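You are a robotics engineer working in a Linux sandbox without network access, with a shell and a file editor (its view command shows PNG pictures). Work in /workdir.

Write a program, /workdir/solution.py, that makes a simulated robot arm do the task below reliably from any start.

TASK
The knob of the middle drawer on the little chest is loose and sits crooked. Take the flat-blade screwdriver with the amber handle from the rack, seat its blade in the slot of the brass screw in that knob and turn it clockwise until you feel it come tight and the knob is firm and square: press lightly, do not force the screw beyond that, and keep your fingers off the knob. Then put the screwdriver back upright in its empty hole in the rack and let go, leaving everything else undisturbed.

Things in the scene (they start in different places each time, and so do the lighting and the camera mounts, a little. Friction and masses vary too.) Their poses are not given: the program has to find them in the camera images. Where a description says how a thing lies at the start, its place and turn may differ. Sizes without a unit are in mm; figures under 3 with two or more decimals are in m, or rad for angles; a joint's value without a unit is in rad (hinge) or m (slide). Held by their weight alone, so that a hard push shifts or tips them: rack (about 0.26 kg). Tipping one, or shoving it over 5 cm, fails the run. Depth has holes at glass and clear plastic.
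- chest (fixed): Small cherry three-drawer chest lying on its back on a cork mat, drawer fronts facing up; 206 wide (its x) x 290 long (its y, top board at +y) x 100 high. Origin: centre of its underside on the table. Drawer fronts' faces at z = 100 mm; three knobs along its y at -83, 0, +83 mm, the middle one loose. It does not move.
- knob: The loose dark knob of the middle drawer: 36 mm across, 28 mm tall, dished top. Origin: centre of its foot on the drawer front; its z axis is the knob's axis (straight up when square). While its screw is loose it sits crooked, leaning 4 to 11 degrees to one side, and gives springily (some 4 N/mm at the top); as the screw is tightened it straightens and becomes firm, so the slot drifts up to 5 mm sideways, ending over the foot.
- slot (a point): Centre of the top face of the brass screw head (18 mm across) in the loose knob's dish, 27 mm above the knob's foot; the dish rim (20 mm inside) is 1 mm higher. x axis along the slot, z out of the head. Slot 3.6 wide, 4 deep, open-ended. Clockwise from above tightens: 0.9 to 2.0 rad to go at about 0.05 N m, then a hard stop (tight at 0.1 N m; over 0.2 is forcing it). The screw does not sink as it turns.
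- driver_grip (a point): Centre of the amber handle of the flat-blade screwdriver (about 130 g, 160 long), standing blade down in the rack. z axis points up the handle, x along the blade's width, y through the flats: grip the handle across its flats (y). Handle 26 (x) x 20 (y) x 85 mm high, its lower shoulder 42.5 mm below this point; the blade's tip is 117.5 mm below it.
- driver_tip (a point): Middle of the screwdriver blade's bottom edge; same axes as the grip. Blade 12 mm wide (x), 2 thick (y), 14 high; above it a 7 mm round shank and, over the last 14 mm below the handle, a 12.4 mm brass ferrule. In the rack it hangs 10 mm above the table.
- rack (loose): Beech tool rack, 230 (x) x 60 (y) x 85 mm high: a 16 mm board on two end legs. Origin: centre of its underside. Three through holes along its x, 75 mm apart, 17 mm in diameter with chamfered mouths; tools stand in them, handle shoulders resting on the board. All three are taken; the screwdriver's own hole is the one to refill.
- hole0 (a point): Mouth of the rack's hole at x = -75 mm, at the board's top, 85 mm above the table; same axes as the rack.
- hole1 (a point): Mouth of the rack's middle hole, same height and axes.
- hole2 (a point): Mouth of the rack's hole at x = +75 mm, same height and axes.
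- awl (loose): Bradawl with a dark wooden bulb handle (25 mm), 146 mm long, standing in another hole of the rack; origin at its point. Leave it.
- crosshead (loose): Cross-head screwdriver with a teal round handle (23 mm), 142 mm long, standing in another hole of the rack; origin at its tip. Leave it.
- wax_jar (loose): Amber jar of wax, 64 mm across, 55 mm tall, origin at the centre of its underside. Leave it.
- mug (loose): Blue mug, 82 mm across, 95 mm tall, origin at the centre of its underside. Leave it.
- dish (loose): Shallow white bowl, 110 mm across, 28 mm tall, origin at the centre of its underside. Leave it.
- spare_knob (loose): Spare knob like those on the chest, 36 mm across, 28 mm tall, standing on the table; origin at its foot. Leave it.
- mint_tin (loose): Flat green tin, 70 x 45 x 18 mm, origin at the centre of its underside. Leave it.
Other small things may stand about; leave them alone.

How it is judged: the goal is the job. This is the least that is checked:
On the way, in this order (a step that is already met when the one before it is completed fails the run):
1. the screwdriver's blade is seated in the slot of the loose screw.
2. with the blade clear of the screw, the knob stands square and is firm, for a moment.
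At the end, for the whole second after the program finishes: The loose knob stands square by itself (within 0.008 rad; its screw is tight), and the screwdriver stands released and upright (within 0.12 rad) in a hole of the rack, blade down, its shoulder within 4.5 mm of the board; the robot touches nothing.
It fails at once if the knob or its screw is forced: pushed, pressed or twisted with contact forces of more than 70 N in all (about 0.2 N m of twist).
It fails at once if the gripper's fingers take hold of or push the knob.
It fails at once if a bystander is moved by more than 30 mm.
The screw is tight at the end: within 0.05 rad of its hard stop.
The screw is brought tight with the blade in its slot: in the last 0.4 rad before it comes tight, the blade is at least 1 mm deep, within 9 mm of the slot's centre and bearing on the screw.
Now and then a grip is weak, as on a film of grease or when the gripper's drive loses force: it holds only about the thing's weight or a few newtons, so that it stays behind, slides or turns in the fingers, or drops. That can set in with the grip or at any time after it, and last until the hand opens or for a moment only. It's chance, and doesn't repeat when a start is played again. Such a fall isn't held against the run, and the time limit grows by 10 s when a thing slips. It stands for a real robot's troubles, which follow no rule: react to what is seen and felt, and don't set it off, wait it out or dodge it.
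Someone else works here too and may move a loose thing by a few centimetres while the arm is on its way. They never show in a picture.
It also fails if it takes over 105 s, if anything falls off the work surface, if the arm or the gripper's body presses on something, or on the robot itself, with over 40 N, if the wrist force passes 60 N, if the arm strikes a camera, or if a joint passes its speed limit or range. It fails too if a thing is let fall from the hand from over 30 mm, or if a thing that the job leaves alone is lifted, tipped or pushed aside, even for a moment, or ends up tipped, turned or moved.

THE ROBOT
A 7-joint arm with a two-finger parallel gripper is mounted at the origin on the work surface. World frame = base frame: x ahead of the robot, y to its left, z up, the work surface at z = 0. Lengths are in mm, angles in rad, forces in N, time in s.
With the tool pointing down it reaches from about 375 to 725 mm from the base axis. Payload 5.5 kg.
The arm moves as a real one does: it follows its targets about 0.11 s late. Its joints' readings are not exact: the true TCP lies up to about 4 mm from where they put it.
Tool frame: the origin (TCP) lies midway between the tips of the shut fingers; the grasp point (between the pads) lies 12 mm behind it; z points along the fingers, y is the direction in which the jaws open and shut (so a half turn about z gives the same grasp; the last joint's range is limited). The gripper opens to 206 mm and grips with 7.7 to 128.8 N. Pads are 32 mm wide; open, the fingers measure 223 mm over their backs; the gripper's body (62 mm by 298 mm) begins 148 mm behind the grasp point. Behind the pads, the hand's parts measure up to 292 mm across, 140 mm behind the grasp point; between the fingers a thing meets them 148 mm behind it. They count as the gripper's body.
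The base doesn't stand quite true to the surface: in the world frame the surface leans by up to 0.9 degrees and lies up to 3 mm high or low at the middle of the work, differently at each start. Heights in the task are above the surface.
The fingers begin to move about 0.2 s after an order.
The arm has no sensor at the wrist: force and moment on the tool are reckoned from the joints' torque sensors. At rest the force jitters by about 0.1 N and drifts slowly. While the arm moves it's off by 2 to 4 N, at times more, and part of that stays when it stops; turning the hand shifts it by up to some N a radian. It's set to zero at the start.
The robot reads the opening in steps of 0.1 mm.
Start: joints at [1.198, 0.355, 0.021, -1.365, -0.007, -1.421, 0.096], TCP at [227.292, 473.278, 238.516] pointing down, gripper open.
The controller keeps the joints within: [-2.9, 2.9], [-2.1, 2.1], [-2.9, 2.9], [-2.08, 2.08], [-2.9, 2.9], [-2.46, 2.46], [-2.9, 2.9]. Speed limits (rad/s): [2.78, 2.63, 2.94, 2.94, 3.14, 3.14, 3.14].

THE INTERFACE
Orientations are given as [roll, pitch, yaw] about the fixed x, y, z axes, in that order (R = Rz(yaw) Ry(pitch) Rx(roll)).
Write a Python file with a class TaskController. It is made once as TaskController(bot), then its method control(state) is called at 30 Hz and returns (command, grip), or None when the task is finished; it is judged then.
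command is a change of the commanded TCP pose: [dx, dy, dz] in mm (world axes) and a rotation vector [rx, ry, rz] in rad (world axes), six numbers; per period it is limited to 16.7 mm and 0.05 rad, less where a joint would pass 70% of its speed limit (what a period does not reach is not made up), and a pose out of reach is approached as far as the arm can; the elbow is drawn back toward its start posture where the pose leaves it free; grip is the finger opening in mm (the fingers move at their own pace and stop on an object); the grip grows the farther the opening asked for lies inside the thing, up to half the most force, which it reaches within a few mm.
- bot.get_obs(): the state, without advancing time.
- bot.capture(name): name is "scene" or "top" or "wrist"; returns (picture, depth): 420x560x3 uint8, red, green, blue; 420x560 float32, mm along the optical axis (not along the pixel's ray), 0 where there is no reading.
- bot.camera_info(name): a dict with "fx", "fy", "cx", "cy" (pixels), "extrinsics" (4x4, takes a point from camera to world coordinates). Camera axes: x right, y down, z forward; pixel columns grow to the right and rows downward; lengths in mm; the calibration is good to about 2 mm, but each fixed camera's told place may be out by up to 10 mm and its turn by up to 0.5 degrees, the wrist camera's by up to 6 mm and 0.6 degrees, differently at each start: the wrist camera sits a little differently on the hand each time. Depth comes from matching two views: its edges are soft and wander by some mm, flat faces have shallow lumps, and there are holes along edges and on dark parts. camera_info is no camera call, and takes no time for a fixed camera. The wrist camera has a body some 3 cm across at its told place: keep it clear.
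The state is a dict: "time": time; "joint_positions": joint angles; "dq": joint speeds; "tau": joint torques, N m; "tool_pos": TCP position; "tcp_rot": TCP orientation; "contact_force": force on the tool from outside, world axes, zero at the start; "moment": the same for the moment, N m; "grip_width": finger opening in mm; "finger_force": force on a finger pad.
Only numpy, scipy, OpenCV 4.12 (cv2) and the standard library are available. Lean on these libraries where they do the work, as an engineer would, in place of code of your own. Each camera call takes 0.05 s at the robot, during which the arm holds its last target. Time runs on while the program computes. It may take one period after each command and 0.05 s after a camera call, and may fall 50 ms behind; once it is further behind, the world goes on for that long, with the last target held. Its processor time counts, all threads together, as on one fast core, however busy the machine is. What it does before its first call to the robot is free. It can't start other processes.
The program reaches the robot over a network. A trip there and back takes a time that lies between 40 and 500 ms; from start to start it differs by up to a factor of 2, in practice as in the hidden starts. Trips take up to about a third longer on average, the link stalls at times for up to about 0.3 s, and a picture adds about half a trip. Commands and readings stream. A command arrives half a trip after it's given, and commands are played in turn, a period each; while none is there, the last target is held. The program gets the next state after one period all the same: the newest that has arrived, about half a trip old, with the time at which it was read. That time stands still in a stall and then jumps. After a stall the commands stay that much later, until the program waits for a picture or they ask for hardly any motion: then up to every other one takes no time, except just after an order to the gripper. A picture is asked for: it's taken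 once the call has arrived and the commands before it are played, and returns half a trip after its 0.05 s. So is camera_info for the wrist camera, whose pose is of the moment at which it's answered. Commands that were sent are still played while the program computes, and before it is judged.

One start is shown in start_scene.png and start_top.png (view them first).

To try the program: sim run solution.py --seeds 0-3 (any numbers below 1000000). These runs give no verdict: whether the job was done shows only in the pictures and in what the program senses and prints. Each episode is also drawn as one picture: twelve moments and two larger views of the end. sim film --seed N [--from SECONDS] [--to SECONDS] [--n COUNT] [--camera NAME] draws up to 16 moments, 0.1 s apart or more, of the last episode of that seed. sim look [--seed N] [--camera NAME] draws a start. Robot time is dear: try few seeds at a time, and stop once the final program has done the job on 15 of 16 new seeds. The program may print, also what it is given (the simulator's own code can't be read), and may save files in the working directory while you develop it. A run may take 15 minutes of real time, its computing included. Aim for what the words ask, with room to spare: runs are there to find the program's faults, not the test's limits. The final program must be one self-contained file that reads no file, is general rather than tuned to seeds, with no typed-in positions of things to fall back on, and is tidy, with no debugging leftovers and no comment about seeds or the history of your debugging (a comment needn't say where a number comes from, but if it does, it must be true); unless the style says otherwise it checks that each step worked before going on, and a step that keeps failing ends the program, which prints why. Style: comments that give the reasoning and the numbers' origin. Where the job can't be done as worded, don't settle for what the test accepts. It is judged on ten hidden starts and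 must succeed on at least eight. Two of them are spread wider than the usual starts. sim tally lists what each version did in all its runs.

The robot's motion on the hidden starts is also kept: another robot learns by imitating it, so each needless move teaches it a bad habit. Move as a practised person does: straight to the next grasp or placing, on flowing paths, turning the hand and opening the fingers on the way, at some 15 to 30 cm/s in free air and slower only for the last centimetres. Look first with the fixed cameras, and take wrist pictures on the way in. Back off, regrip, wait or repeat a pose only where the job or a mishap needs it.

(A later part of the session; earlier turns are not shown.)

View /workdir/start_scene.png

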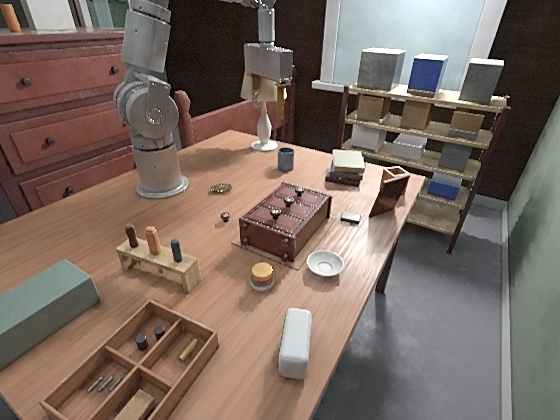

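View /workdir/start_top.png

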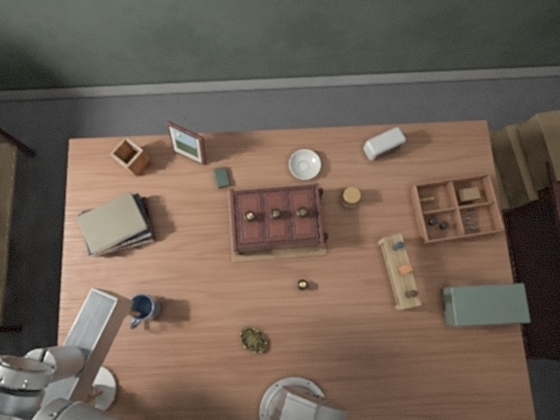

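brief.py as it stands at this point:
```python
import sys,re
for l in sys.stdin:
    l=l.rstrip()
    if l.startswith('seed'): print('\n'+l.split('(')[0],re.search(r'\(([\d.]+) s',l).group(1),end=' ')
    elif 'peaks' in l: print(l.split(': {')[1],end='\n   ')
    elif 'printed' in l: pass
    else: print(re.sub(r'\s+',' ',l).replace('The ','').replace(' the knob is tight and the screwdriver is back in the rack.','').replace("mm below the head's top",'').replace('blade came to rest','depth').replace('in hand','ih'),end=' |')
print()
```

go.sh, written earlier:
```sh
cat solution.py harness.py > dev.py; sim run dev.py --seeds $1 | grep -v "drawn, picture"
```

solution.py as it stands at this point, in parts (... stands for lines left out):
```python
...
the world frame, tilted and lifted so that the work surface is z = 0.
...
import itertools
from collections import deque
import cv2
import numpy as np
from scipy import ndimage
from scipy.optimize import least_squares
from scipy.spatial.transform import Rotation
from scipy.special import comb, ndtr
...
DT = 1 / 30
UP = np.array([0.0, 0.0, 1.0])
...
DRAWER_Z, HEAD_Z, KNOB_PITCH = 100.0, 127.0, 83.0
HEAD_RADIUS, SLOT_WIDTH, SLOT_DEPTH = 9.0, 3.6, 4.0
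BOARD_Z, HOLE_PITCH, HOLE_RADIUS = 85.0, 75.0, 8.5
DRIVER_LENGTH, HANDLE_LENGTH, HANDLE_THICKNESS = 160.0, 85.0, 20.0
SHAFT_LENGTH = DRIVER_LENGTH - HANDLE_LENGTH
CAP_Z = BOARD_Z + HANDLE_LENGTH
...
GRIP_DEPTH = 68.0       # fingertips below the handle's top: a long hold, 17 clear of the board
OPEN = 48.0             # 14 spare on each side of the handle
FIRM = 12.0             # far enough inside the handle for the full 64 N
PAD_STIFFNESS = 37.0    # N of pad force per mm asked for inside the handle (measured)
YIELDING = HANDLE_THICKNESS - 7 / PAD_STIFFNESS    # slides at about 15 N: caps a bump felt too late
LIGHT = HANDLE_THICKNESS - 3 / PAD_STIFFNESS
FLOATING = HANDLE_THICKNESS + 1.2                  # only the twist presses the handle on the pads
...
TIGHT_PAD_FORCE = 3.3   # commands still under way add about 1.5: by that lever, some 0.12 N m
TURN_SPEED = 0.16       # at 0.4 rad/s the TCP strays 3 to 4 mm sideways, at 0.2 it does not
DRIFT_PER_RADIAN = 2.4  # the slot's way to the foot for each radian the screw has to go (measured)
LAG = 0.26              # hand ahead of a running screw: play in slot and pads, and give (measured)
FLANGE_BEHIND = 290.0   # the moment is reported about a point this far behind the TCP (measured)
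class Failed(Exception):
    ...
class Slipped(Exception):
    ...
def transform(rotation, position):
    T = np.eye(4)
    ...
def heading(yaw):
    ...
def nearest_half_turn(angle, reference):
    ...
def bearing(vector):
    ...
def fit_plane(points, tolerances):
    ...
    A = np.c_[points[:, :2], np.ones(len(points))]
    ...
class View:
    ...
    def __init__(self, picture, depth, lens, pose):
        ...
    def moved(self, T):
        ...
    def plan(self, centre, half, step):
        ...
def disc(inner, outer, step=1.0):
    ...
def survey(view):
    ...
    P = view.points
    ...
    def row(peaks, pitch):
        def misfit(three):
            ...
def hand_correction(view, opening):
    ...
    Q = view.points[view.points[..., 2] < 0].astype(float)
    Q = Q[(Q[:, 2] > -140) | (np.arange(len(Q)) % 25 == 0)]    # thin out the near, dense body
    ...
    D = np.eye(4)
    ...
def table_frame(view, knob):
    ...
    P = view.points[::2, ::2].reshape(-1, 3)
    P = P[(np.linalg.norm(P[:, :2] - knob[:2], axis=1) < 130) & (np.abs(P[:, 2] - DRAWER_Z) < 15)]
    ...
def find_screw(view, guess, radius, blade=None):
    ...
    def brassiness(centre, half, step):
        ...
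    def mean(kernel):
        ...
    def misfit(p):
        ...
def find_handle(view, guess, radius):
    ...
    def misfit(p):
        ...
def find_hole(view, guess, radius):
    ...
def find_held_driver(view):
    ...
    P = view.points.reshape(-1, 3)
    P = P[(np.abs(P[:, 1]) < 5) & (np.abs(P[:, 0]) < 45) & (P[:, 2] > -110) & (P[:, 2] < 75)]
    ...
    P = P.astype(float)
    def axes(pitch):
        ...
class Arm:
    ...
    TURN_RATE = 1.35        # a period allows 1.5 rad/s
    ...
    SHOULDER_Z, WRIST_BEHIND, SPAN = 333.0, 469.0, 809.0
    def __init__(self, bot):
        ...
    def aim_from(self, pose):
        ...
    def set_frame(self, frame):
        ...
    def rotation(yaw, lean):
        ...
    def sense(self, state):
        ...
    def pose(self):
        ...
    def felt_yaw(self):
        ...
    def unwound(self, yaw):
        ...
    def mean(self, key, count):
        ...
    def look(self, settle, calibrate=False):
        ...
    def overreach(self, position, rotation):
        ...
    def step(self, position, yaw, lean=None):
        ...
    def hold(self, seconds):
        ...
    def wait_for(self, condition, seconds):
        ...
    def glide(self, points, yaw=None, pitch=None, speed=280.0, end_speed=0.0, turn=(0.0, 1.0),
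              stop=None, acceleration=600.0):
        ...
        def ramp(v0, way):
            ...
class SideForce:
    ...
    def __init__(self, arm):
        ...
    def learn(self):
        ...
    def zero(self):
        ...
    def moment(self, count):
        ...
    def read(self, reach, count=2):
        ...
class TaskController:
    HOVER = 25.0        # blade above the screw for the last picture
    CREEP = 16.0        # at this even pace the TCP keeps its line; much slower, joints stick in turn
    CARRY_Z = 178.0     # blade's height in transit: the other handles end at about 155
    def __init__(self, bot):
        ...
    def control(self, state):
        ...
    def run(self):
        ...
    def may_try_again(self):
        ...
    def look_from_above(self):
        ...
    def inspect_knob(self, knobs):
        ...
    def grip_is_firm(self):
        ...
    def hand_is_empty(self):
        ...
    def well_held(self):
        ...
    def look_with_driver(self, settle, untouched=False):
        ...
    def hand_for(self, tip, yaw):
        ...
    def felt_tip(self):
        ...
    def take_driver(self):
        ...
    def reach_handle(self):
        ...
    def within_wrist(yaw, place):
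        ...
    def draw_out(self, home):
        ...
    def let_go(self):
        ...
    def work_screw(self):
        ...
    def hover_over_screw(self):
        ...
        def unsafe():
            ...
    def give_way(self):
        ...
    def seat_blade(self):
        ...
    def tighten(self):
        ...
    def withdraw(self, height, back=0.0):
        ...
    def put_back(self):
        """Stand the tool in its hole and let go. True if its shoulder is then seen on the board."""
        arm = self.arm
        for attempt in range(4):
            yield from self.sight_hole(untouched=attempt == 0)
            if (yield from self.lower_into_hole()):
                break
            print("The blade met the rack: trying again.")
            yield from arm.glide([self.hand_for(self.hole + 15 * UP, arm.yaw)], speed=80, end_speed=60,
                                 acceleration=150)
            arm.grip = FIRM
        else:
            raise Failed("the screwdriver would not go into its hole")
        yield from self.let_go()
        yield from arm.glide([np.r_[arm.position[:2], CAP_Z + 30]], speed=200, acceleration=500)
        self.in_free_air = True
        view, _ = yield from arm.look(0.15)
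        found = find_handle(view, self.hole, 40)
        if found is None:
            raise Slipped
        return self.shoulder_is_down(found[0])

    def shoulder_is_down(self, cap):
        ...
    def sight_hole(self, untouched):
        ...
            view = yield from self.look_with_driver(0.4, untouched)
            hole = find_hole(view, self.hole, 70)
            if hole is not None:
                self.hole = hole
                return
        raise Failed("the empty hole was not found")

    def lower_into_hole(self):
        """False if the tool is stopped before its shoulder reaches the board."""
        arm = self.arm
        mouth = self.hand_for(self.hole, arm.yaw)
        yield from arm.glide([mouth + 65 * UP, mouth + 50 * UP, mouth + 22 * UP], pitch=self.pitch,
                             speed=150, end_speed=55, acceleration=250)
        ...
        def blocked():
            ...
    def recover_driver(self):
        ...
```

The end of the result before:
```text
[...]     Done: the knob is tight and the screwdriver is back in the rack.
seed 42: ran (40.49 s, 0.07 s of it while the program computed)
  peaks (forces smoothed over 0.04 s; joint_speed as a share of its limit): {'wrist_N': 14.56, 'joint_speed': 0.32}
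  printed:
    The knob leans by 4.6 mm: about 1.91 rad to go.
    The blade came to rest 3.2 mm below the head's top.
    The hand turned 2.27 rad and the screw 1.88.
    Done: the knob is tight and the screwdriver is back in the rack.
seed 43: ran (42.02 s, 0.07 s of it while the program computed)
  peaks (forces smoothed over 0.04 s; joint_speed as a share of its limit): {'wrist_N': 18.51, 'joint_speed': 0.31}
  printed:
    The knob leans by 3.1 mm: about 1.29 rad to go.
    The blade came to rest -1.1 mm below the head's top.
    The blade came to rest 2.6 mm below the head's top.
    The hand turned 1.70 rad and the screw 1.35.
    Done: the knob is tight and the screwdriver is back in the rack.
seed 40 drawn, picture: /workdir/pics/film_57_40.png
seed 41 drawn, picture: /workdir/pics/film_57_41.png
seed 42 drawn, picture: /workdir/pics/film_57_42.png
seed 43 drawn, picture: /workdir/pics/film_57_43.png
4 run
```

```bash
cd /workdir && sim film --seed 40 --from 29 --to 46.5 --n 16 --camera wrist; sim film --seed 40 --from 29 --to 46.5 --n 16
```

View /workdir/pics/film_57_40.png

```text
picture: /workdir/pics/part_4_40.png
picture: /workdir/pics/part_5_40.png
```

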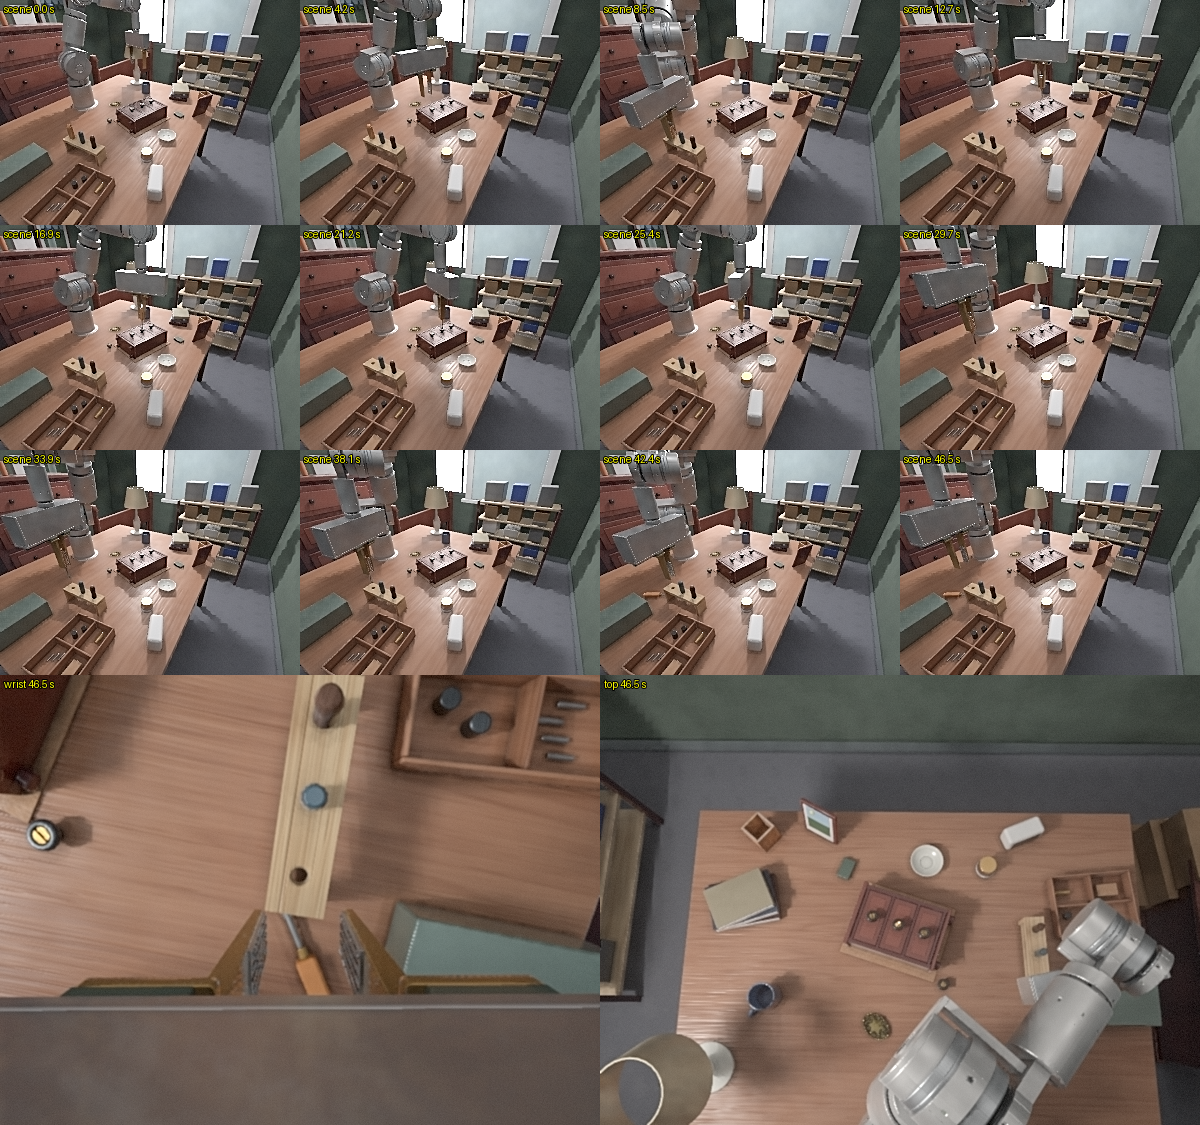

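View /workdir/pics/part_4_40.png

```bash
cd /workdir && cat tp.py; sh go.sh 40-40 | python3 brief.py
```

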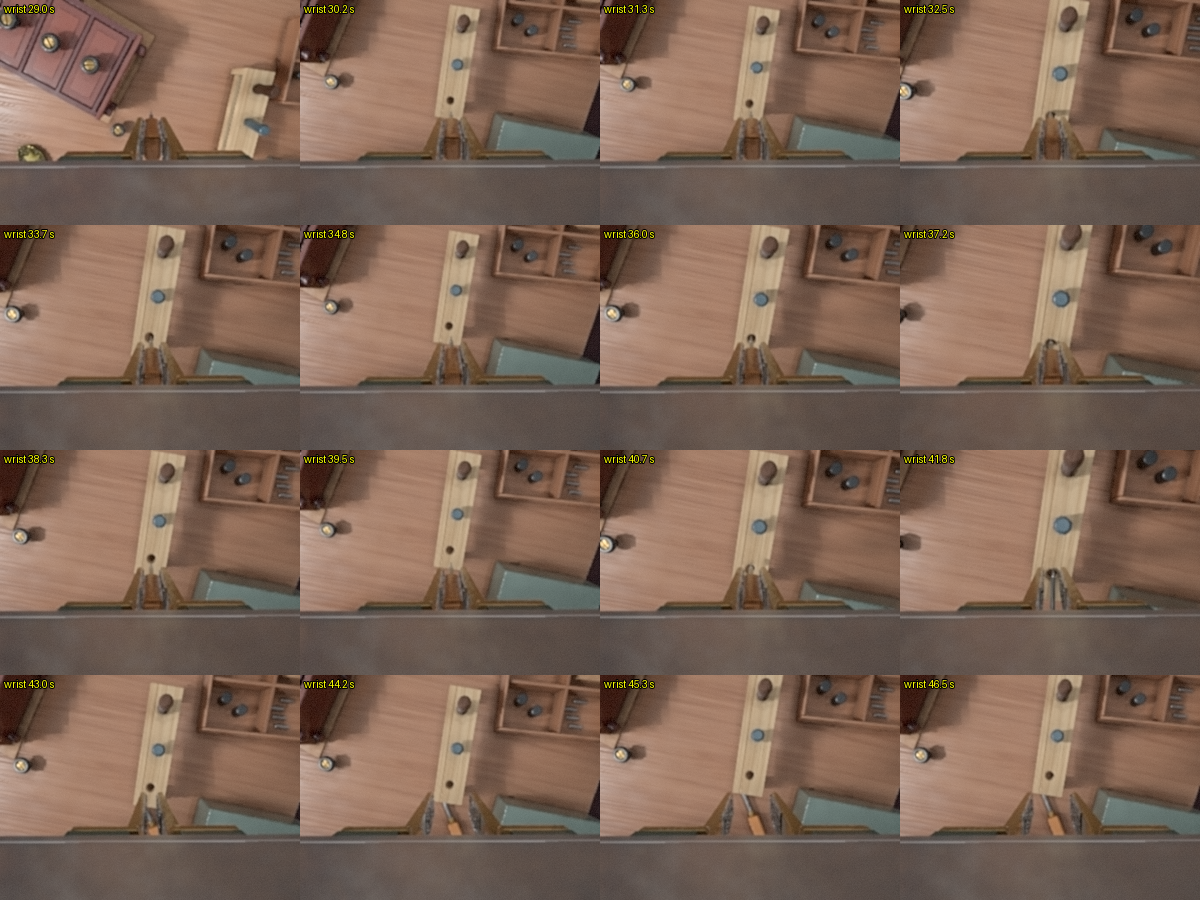

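```text
from util import *
import sys
# tp.py out tags id...
cols=[]
for i in sys.argv[3:]:
    log,pics=pickle.load(open('data/r_%s.pkl'%i,'rb'))
    if ':' in sys.argv[2]: a,b=map(float,sys.argv[2].split(':')); log=[l for l in log if a<=l[0]['time']<=b]
    else: log=[l for l in log if l[3] in sys.argv[2].split(',')]
    g=lambda k:np.array([l[0][k] for l in log]); t=g('time'); yaw=np.unwrap(g('tcp_rot')[:,2]); Fm=np.array([l[5] for l in log])
    Ft=np.c_[Fm[:,0]*np.cos(yaw)+Fm[:,1]*np.sin(yaw),-Fm[:,0]*np.sin(yaw)+Fm[:,1]*np.cos(yaw)]
    plot([(i+' yaw',yaw-yaw[0]),('xy',(g('tool_pos')-g('tool_pos')[0])[:,:2]),('z',g('tool_pos')[:,2]),('xyerr',(g('tool_pos')-np.array([l[1] for l in log]))[:,:2].clip(-4,4)),('Fz',g('contact_force')[:,2]),('along(r), across(g)',Ft),('Mz',g('moment')[:,2]),('ff',np.minimum(g('finger_force'),14)),('w',g('grip_width').clip(19,22))],'tmp.png',t,W=1900//len(sys.argv[3:]),H=150)
    cols.append(cv2.imread('tmp.png'))
cv2.imwrite(sys.argv[1],np.hstack(cols))

seed 40: ran  49.73 'wrist_N': 19.61, 'joint_speed': 0.27}
    knob leans by 2.9 mm: about 1.20 rad to go. | depth 3.7 . | hand turned 1.60 rad and the screw 1.20. | blade met the rack: trying again. | blade met the rack: trying again. | blade met the rack: trying again. | Done: | id 32519 |1 run |
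```

```bash
cd /workdir && python3 tp.py o.png 30:50 32519; cat util.py; cat > dbg40.py <<'E'
import pickle,numpy as np,cv2,sys
import solution as S
log,pics=pickle.load(open('data/r_%s.pkl'%sys.argv[1],'rb'))
tiles=[]
for p in pics:
    if p[5] is None: continue
    nm,pic,dep,lens,st,Tw,Th=p
    v=S.View(pic,dep,lens,Tw); h=S.View(pic,dep,lens,Th)
    out=[nm,round(st['time'],1),np.round(st['tool_pos'],1),np.round(st['tcp_rot'],3)]
    if nm=='look_with_driver':
        f=S.find_held_driver(h); out+=[f[0].round(1),round(f[1],3)]
        hand=Tw@np.linalg.inv(Th); tip=(hand@np.r_[f[0],1])[:3]
        ho=S.find_hole(v,tip,70); out+=[ho if ho is None else ho.round(1)]
        def pr(T,P):
            c=np.linalg.solve(T,np.r_[P,1]); return c[0]/c[2]*lens['fx']+lens['cx'],c[1]/c[2]*lens['fy']+lens['cy']
        u,w=pr(Th,f[0]); u0,w0=int(u)-50,int(w)-60
        t=cv2.resize(pic[w0:w0+140,u0:u0+100],None,fx=4,fy=4,interpolation=cv2.INTER_CUBIC)[...,::-1].copy()
        def mk(uv,c): cv2.circle(t,(int((uv[0]-u0+.5)*4),int((uv[1]-w0+.5)*4)),2,c,-1)
        mk(pr(Th,f[0]+[6,0,0]),(0,0,255))
        if ho is not None:
            for a in np.arange(0,6.28,.4): mk(pr(Tw,ho+8.5*S.heading(a)),(0,255,0))
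        tiles.append(t)
    if nm in('reach_handle','put_back'):
        hand=Tw@np.linalg.inv(Th)
        f=S.find_handle(v,hand[:3,3],90); out+=[f[0].round(1)]
    print(*out)
cv2.imwrite('o2.png',np.hstack(tiles[-4:]))
E
python3 dbg40.py 32519
```

View /workdir/o.png

View /workdir/o2.png

```text
import numpy as np, cv2, pickle, glob
def cloud(d,ci):
    v,u=np.mgrid[:d.shape[0],:d.shape[1]]
    P=np.stack([(u-ci['cx'])/ci['fx']*d,(v-ci['cy'])/ci['fy']*d,d],-1)
    E=np.array(ci['extrinsics']); return P@E[:3,:3].T+E[:3,3]
def hmap(d,ci,lo=-10,hi=190):
    z=cloud(d,ci)[...,2]
    c=cv2.applyColorMap(np.clip((z-lo)/(hi-lo)*255,0,255).astype(np.uint8),cv2.COLORMAP_TURBO); c[d==0]=0; return c
def plot(series,fn,t,W=1500,H=170,marks=None):
    rows=[]
    cols=[(0,0,220),(0,150,0),(220,0,0),(0,0,0),(200,0,200),(0,160,200),(120,120,120)]
    for name,Y in series:
        Y=np.array(Y,float).reshape(len(t),-1); im=np.full((H,W,3),255,np.uint8); lo,hi=Y.min(),Y.max()+1e-9
        X=(t-t[0])/(t[-1]-t[0])*(W-70)+65
        for g in np.linspace(lo,hi,5):
            y=int(H-8-(g-lo)/(hi-lo)*(H-24)); cv2.line(im,(65,y),(W,y),(225,225,225),1); cv2.putText(im,'%.3f'%g,(0,y+4),0,.38,(0,0,0))
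        for s in range(int(t[0])+1,int(t[-1])+1):
            x=int((s-t[0])/(t[-1]-t[0])*(W-70)+65); cv2.line(im,(x,0),(x,H),(235,235,235),1); cv2.putText(im,str(s),(x,H-1),0,.33,(90,90,90))
        for j in range(Y.shape[1]):
            cv2.polylines(im,[np.c_[X,H-8-(Y[:,j]-lo)/(hi-lo)*(H-24)].astype(np.int32)],False,cols[j],1,cv2.LINE_AA)
        cv2.putText(im,name,(70,12),0,.45,(0,0,0)); rows.append(im)
    cv2.imwrite(fn,np.vstack(rows))
inspect_knob 3.3 [481.6  62.2 199.6] [-3.141e+00 -1.000e-03 -2.930e-01]
reach_handle 6.2 [ 349.5 -380.   205.8] [3.138 0.02  0.035] [ 377.5 -380.6  169.2]
reach_handle 8.0 [ 377.6 -380.   100.7] [-3.14   0.021  0.196] [ 377.2 -379.5  169.1]
look_with_driver 13.4 [534.8  54.2 238.5] [-3.121e+00 -1.000e-03  1.811e+00] [-1.2  0.  91.2] -0.011 None
look_with_driver 27.4 [521.7  51.5 259.3] [-3.142  0.009  0.212] [-0.5  0.  92. ] -0.004 None
look_with_driver 30.5 [ 370.5 -381.4  270.1] [-3.141  0.017  0.213] [-1.1  0.  91.9] -0.009 [ 377.5 -379.2   84.2]
look_with_driver 34.7 [ 369.7 -380.8  271. ] [3.141 0.013 0.213] [-0.2  0.  78.3] 0.036 [ 377.7 -377.4   84.9]
look_with_driver 39.0 [ 372.6 -378.3  256.9] [-3.142  0.056  0.212] [-1.3  0.  78.2] 0.031 [ 377.8 -376.2   84.4]
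look_with_driver 43.4 [ 373.2 -377.2  256.9] [3.141 0.052 0.212] [ 9.   0.  84.5] 0.144 [ 378.4 -376.1   84.4]
put_back 48.3 [ 383.1 -374.3  199.7] [-3.14   0.165  0.211] [ 377.3 -376.5  170.1]
```

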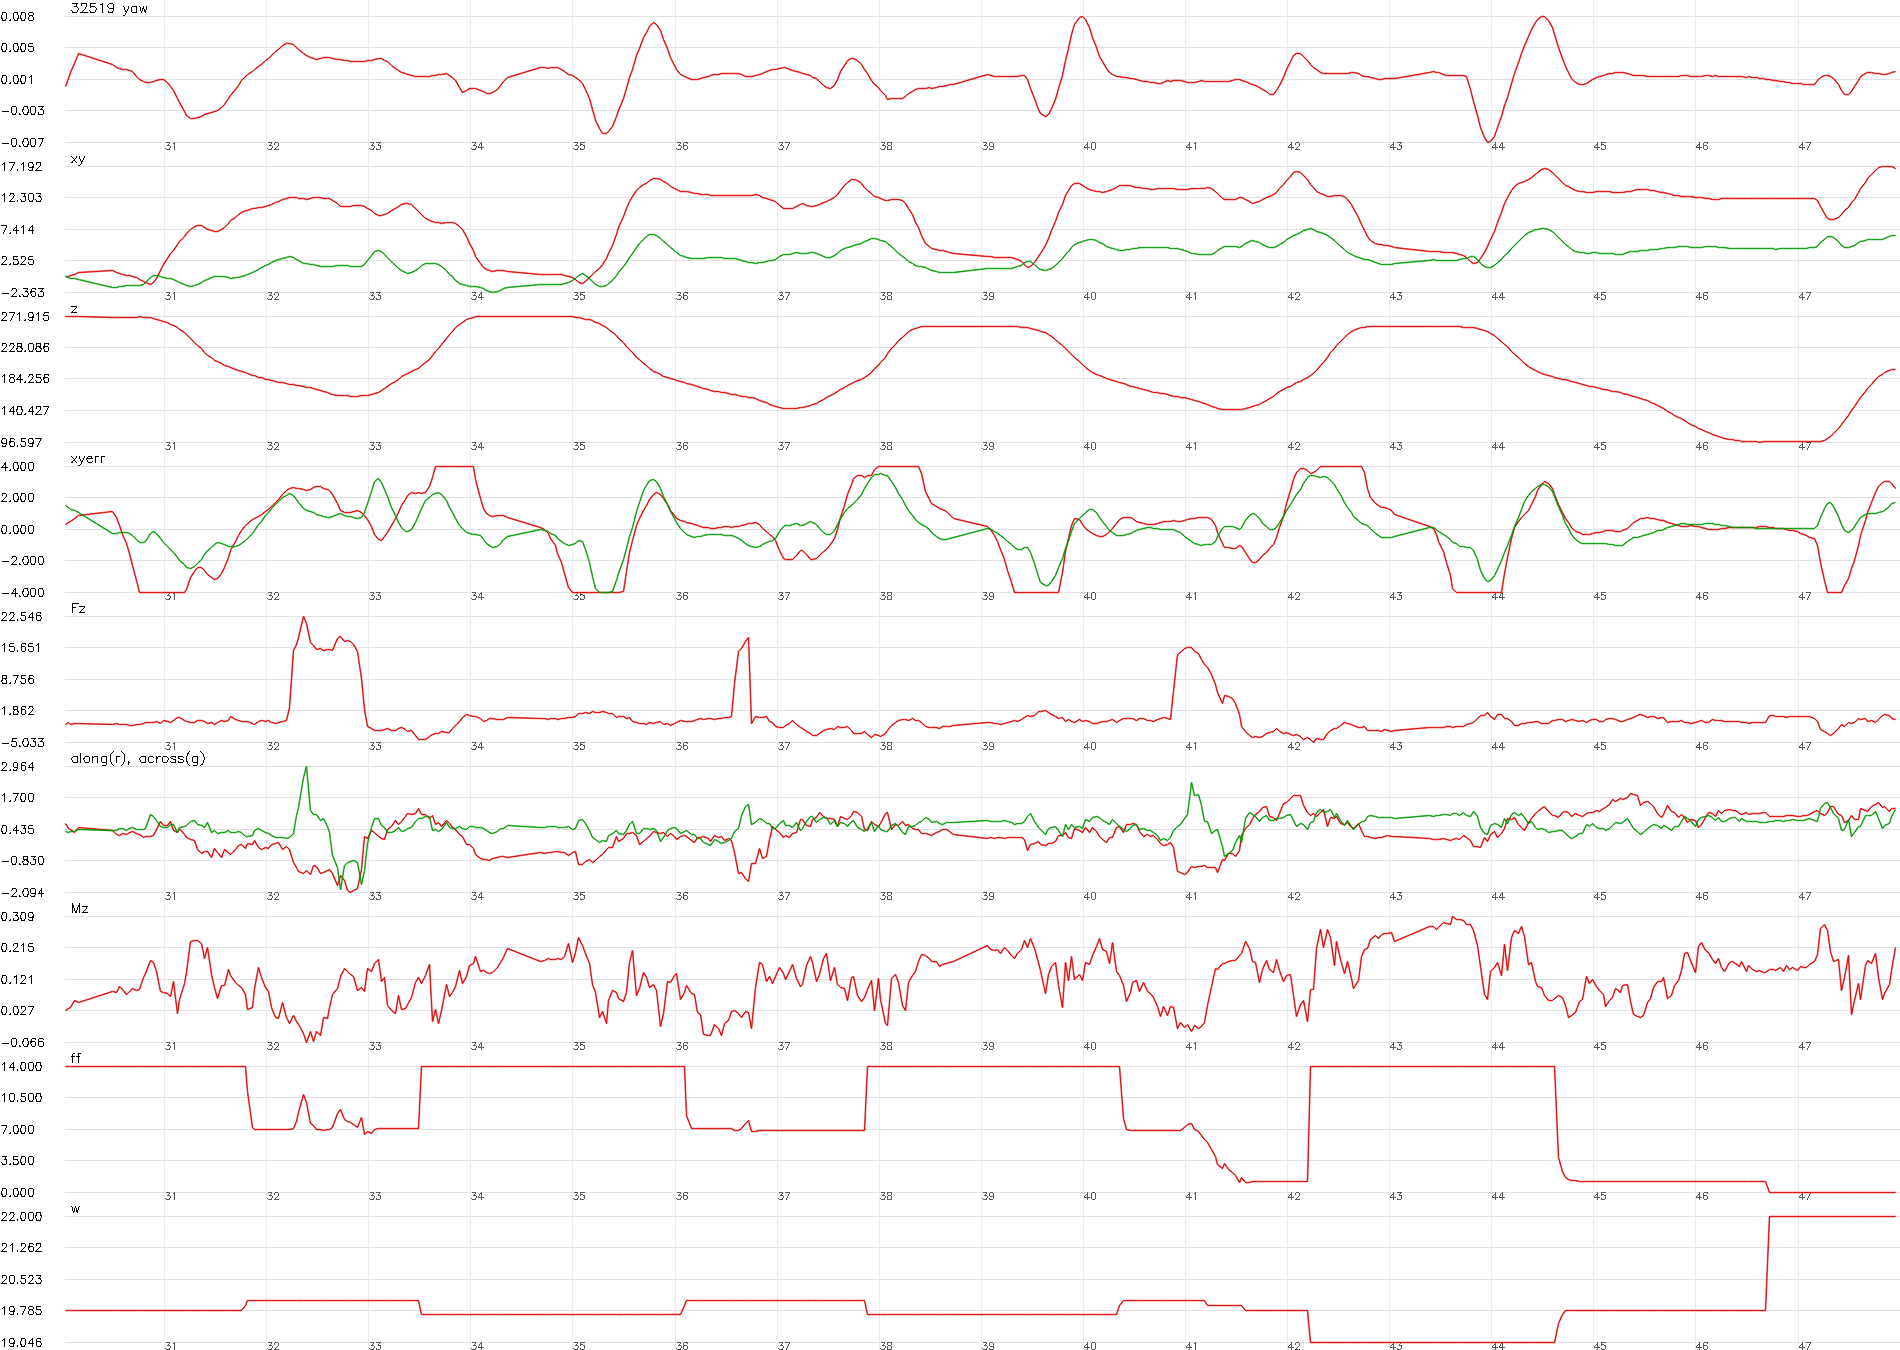

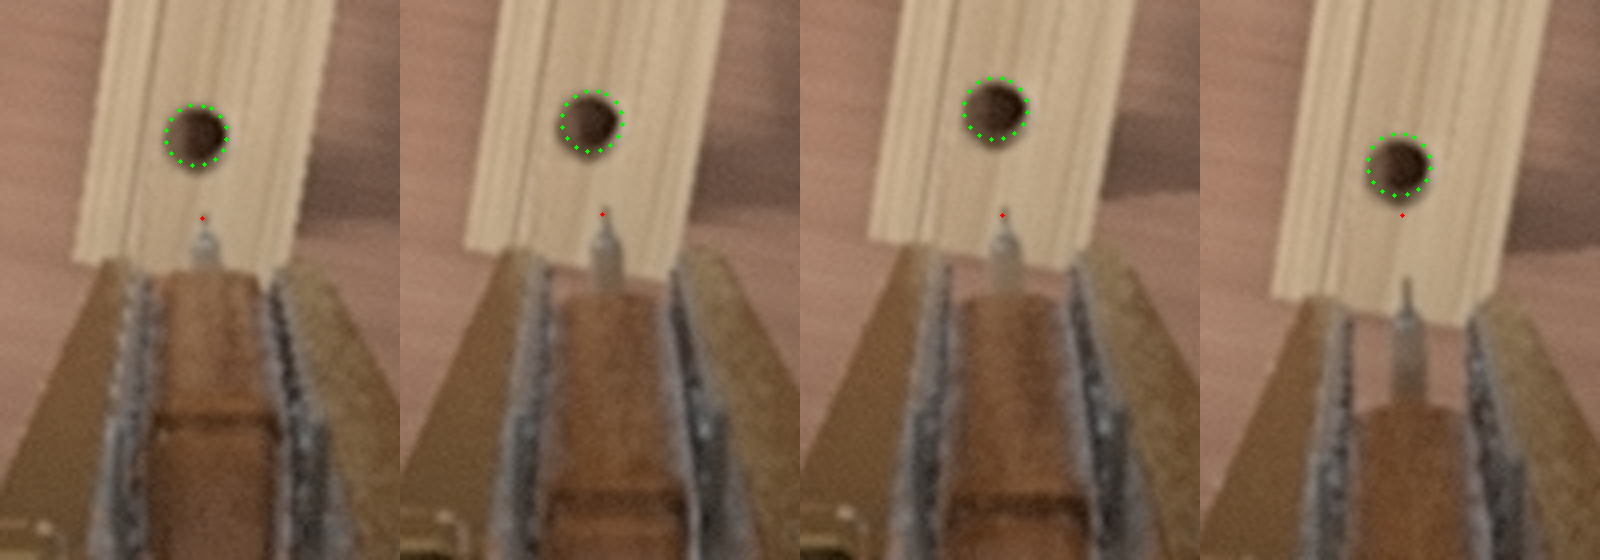

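```bash
cd /workdir && cat > holes.py <<'E'
import pickle,numpy as np,cv2,sys,glob,os
import solution as S
fs=sorted(glob.glob('data/r_*.pkl'),key=os.path.getmtime)[-28:]
tiles=[];store=[]
for f in fs:
    log,pics=pickle.load(open(f,'rb'))
    L=[l for l in log if l[3]=='lower_into_hole']
    if not L: continue
    t0=L[0][0]['time']
    p=[p for p in pics if p[0]=='look_with_driver' and p[4]['time']<t0+0.5][-1]
    nm,pic,dep,lens,st,Tw,Th=p
    v=S.View(pic,dep,lens,Tw); h=S.View(pic,dep,lens,Th)
    fd=S.find_held_driver(h); hand=Tw@np.linalg.inv(Th); tip=(hand@np.r_[fd[0],1])[:3]
    ho=S.find_hole(v,tip,70)
    yaw=S.bearing(hand[:,0]); R=S.transform(S.Rotation.from_euler('z',-yaw),[0,0,0])
    v2=v.moved(R); c=(R@np.r_[ho,1])[:3]
    col,hh,x,y=v2.plan(c,16,0.125)
    t=np.clip(col,0,255).astype(np.uint8)[...,::-1].copy()
    cv2.circle(t,(128,128),68,(0,255,0),1); cv2.putText(t,f[7:12],(2,12),0,.45,(255,0,0))
    tiles.append(t); store.append((f,pic,dep,lens,Tw,Th,ho,yaw))
    # entry
    L=[l for l in log if t0<=l[0]['time']<t0+4]
    F=np.array([l[0]['contact_force'] for l in L]); z=np.array([l[0]['tool_pos'][2] for l in L]); e=np.array([l[0]['tool_pos']-l[1] for l in L])
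    z0=z[0]-(tip[2]-ho[2]); k=np.argmax(z<z0); 
    ea=e[k,:2]@S.heading(yaw)[:2]; ec=e[k,:2]@S.heading(yaw+np.pi/2)[:2]
    M=np.array([l[5] for l in L]); w=slice(max(k-4,0),k+12); j=w.start+np.argmax(F[w,2])
    print(f[7:12],'cam rel',(v2.pose[:3,3]-c).round(0),'z %.1f'%ho[2],'track %.1f %.1f'%(ea,ec),'Fz %.1f'%(F[j,2]-F[k-10:k-4,2].mean()),'side %.1f'%((M[j]-M[k-10:k-4].mean(0))@S.heading(yaw)), 'yaw-base %.1f'%(yaw-S.bearing(ho)))
pickle.dump(store,open('holes.pkl','wb'))
while len(tiles)%7: tiles.append(0*tiles[0])
cv2.imwrite('o2.png',np.vstack([np.hstack(tiles[i:i+7]) for i in range(0,len(tiles),7)]))
E
python3 holes.py
```

View /workdir/o2.png

```text
30384 cam rel [ 62.   6. 437.] z 86.5 track 1.5 1.4 Fz 1.2 side -0.7 yaw-base 0.6
30654 cam rel [ 64.   8. 439.] z 84.6 track 0.6 0.3 Fz 14.9 side -1.1 yaw-base 0.6
27675 cam rel [ 64.   3. 436.] z 86.6 track -0.2 0.0 Fz 1.7 side 0.1 yaw-base 0.8
33317 cam rel [ 67.   5. 439.] z 83.9 track 2.1 0.2 Fz 0.6 side -0.1 yaw-base 1.4
32159 cam rel [ 61.   8. 438.] z 85.7 track 0.5 -0.3 Fz 0.3 side 0.0 yaw-base 1.2
32423 cam rel [ 72.   4. 436.] z 85.5 track 0.1 -0.2 Fz 1.1 side -0.5 yaw-base 0.8
34602 cam rel [ 69.   3. 436.] z 87.4 track 0.7 -0.3 Fz 0.6 side -0.1 yaw-base 0.8
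34089 cam rel [ 61.   8. 440.] z 85.9 track 0.5 -0.1 Fz 10.2 side -0.6 yaw-base 0.9
28945 cam rel [ 75.   6. 437.] z 84.8 track 0.3 -0.1 Fz 0.4 side 0.0 yaw-base 0.7
29624 cam rel [ 58.   6. 442.] z 83.9 track 1.2 0.2 Fz 1.2 side -0.0 yaw-base 1.2
31367 cam rel [ 57.   8. 438.] z 87.4 track 1.8 -0.4 Fz 1.5 side -0.0 yaw-base -1.0
30491 cam rel [ 69.   4. 440.] z 84.3 track 0.7 0.2 Fz 0.3 side 0.2 yaw-base 0.8
29904 cam rel [ 64.   3. 440.] z 84.4 track 0.4 0.5 Fz 1.7 side 0.6 yaw-base 0.7
34520 cam rel [ 63.   6. 440.] z 85.9 track 0.3 -0.6 Fz 0.9 side -0.2 yaw-base 0.6
30767 cam rel [ 68.   6. 440.] z 84.8 track 1.0 0.8 Fz 1.2 side -0.6 yaw-base 0.8
31249 cam rel [ 66.   3. 436.] z 87.0 track 1.5 0.3 Fz 6.4 side 0.1 yaw-base 1.3
30430 cam rel [ 67.   3. 436.] z 88.6 track 0.8 0.0 Fz 1.5 side 0.3 yaw-base 1.2
29962 cam rel [ 67.  -1. 434.] z 85.9 track 1.4 0.6 Fz 0.9 side -0.0 yaw-base 1.0
29157 cam rel [ 72.   5. 436.] z 86.4 track 2.9 2.3 Fz 18.6 side -1.3 yaw-base 0.9
33006 cam rel [ 69.   5. 439.] z 84.5 track 0.7 -0.1 Fz 0.1 side 0.3 yaw-base 1.2
31714 cam rel [ 64.   2. 439.] z 85.3 track 1.0 -0.0 Fz 0.5 side -0.0 yaw-base 1.1
33035 cam rel [ 81.   3. 431.] z 85.6 track 2.5 1.3 Fz 1.0 side 0.1 yaw-base 1.1
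31068 cam rel [ 62.   3. 434.] z 85.9 track 1.4 0.5 Fz 0.2 side 1.1 yaw-base -1.9
28848 cam rel [ 68.   5. 439.] z 86.0 track 0.7 0.1 Fz 1.0 side -1.5 yaw-base 0.9
30913 cam rel [ 59.   5. 443.] z 83.7 track 0.2 -0.3 Fz 15.6 side -1.0 yaw-base 0.7
28448 cam rel [ 52.  11. 445.] z 85.3 track 0.1 0.1 Fz 0.2 side 0.2 yaw-base -2.0
34125 cam rel [ 58.   3. 439.] z 87.2 track 0.8 0.2 Fz 1.0 side -0.7 yaw-base 1.1
32519 cam rel [ 61.   2. 442.] z 84.2 track 3.0 1.6 Fz 23.2 side -1.1 yaw-base 1.0
```

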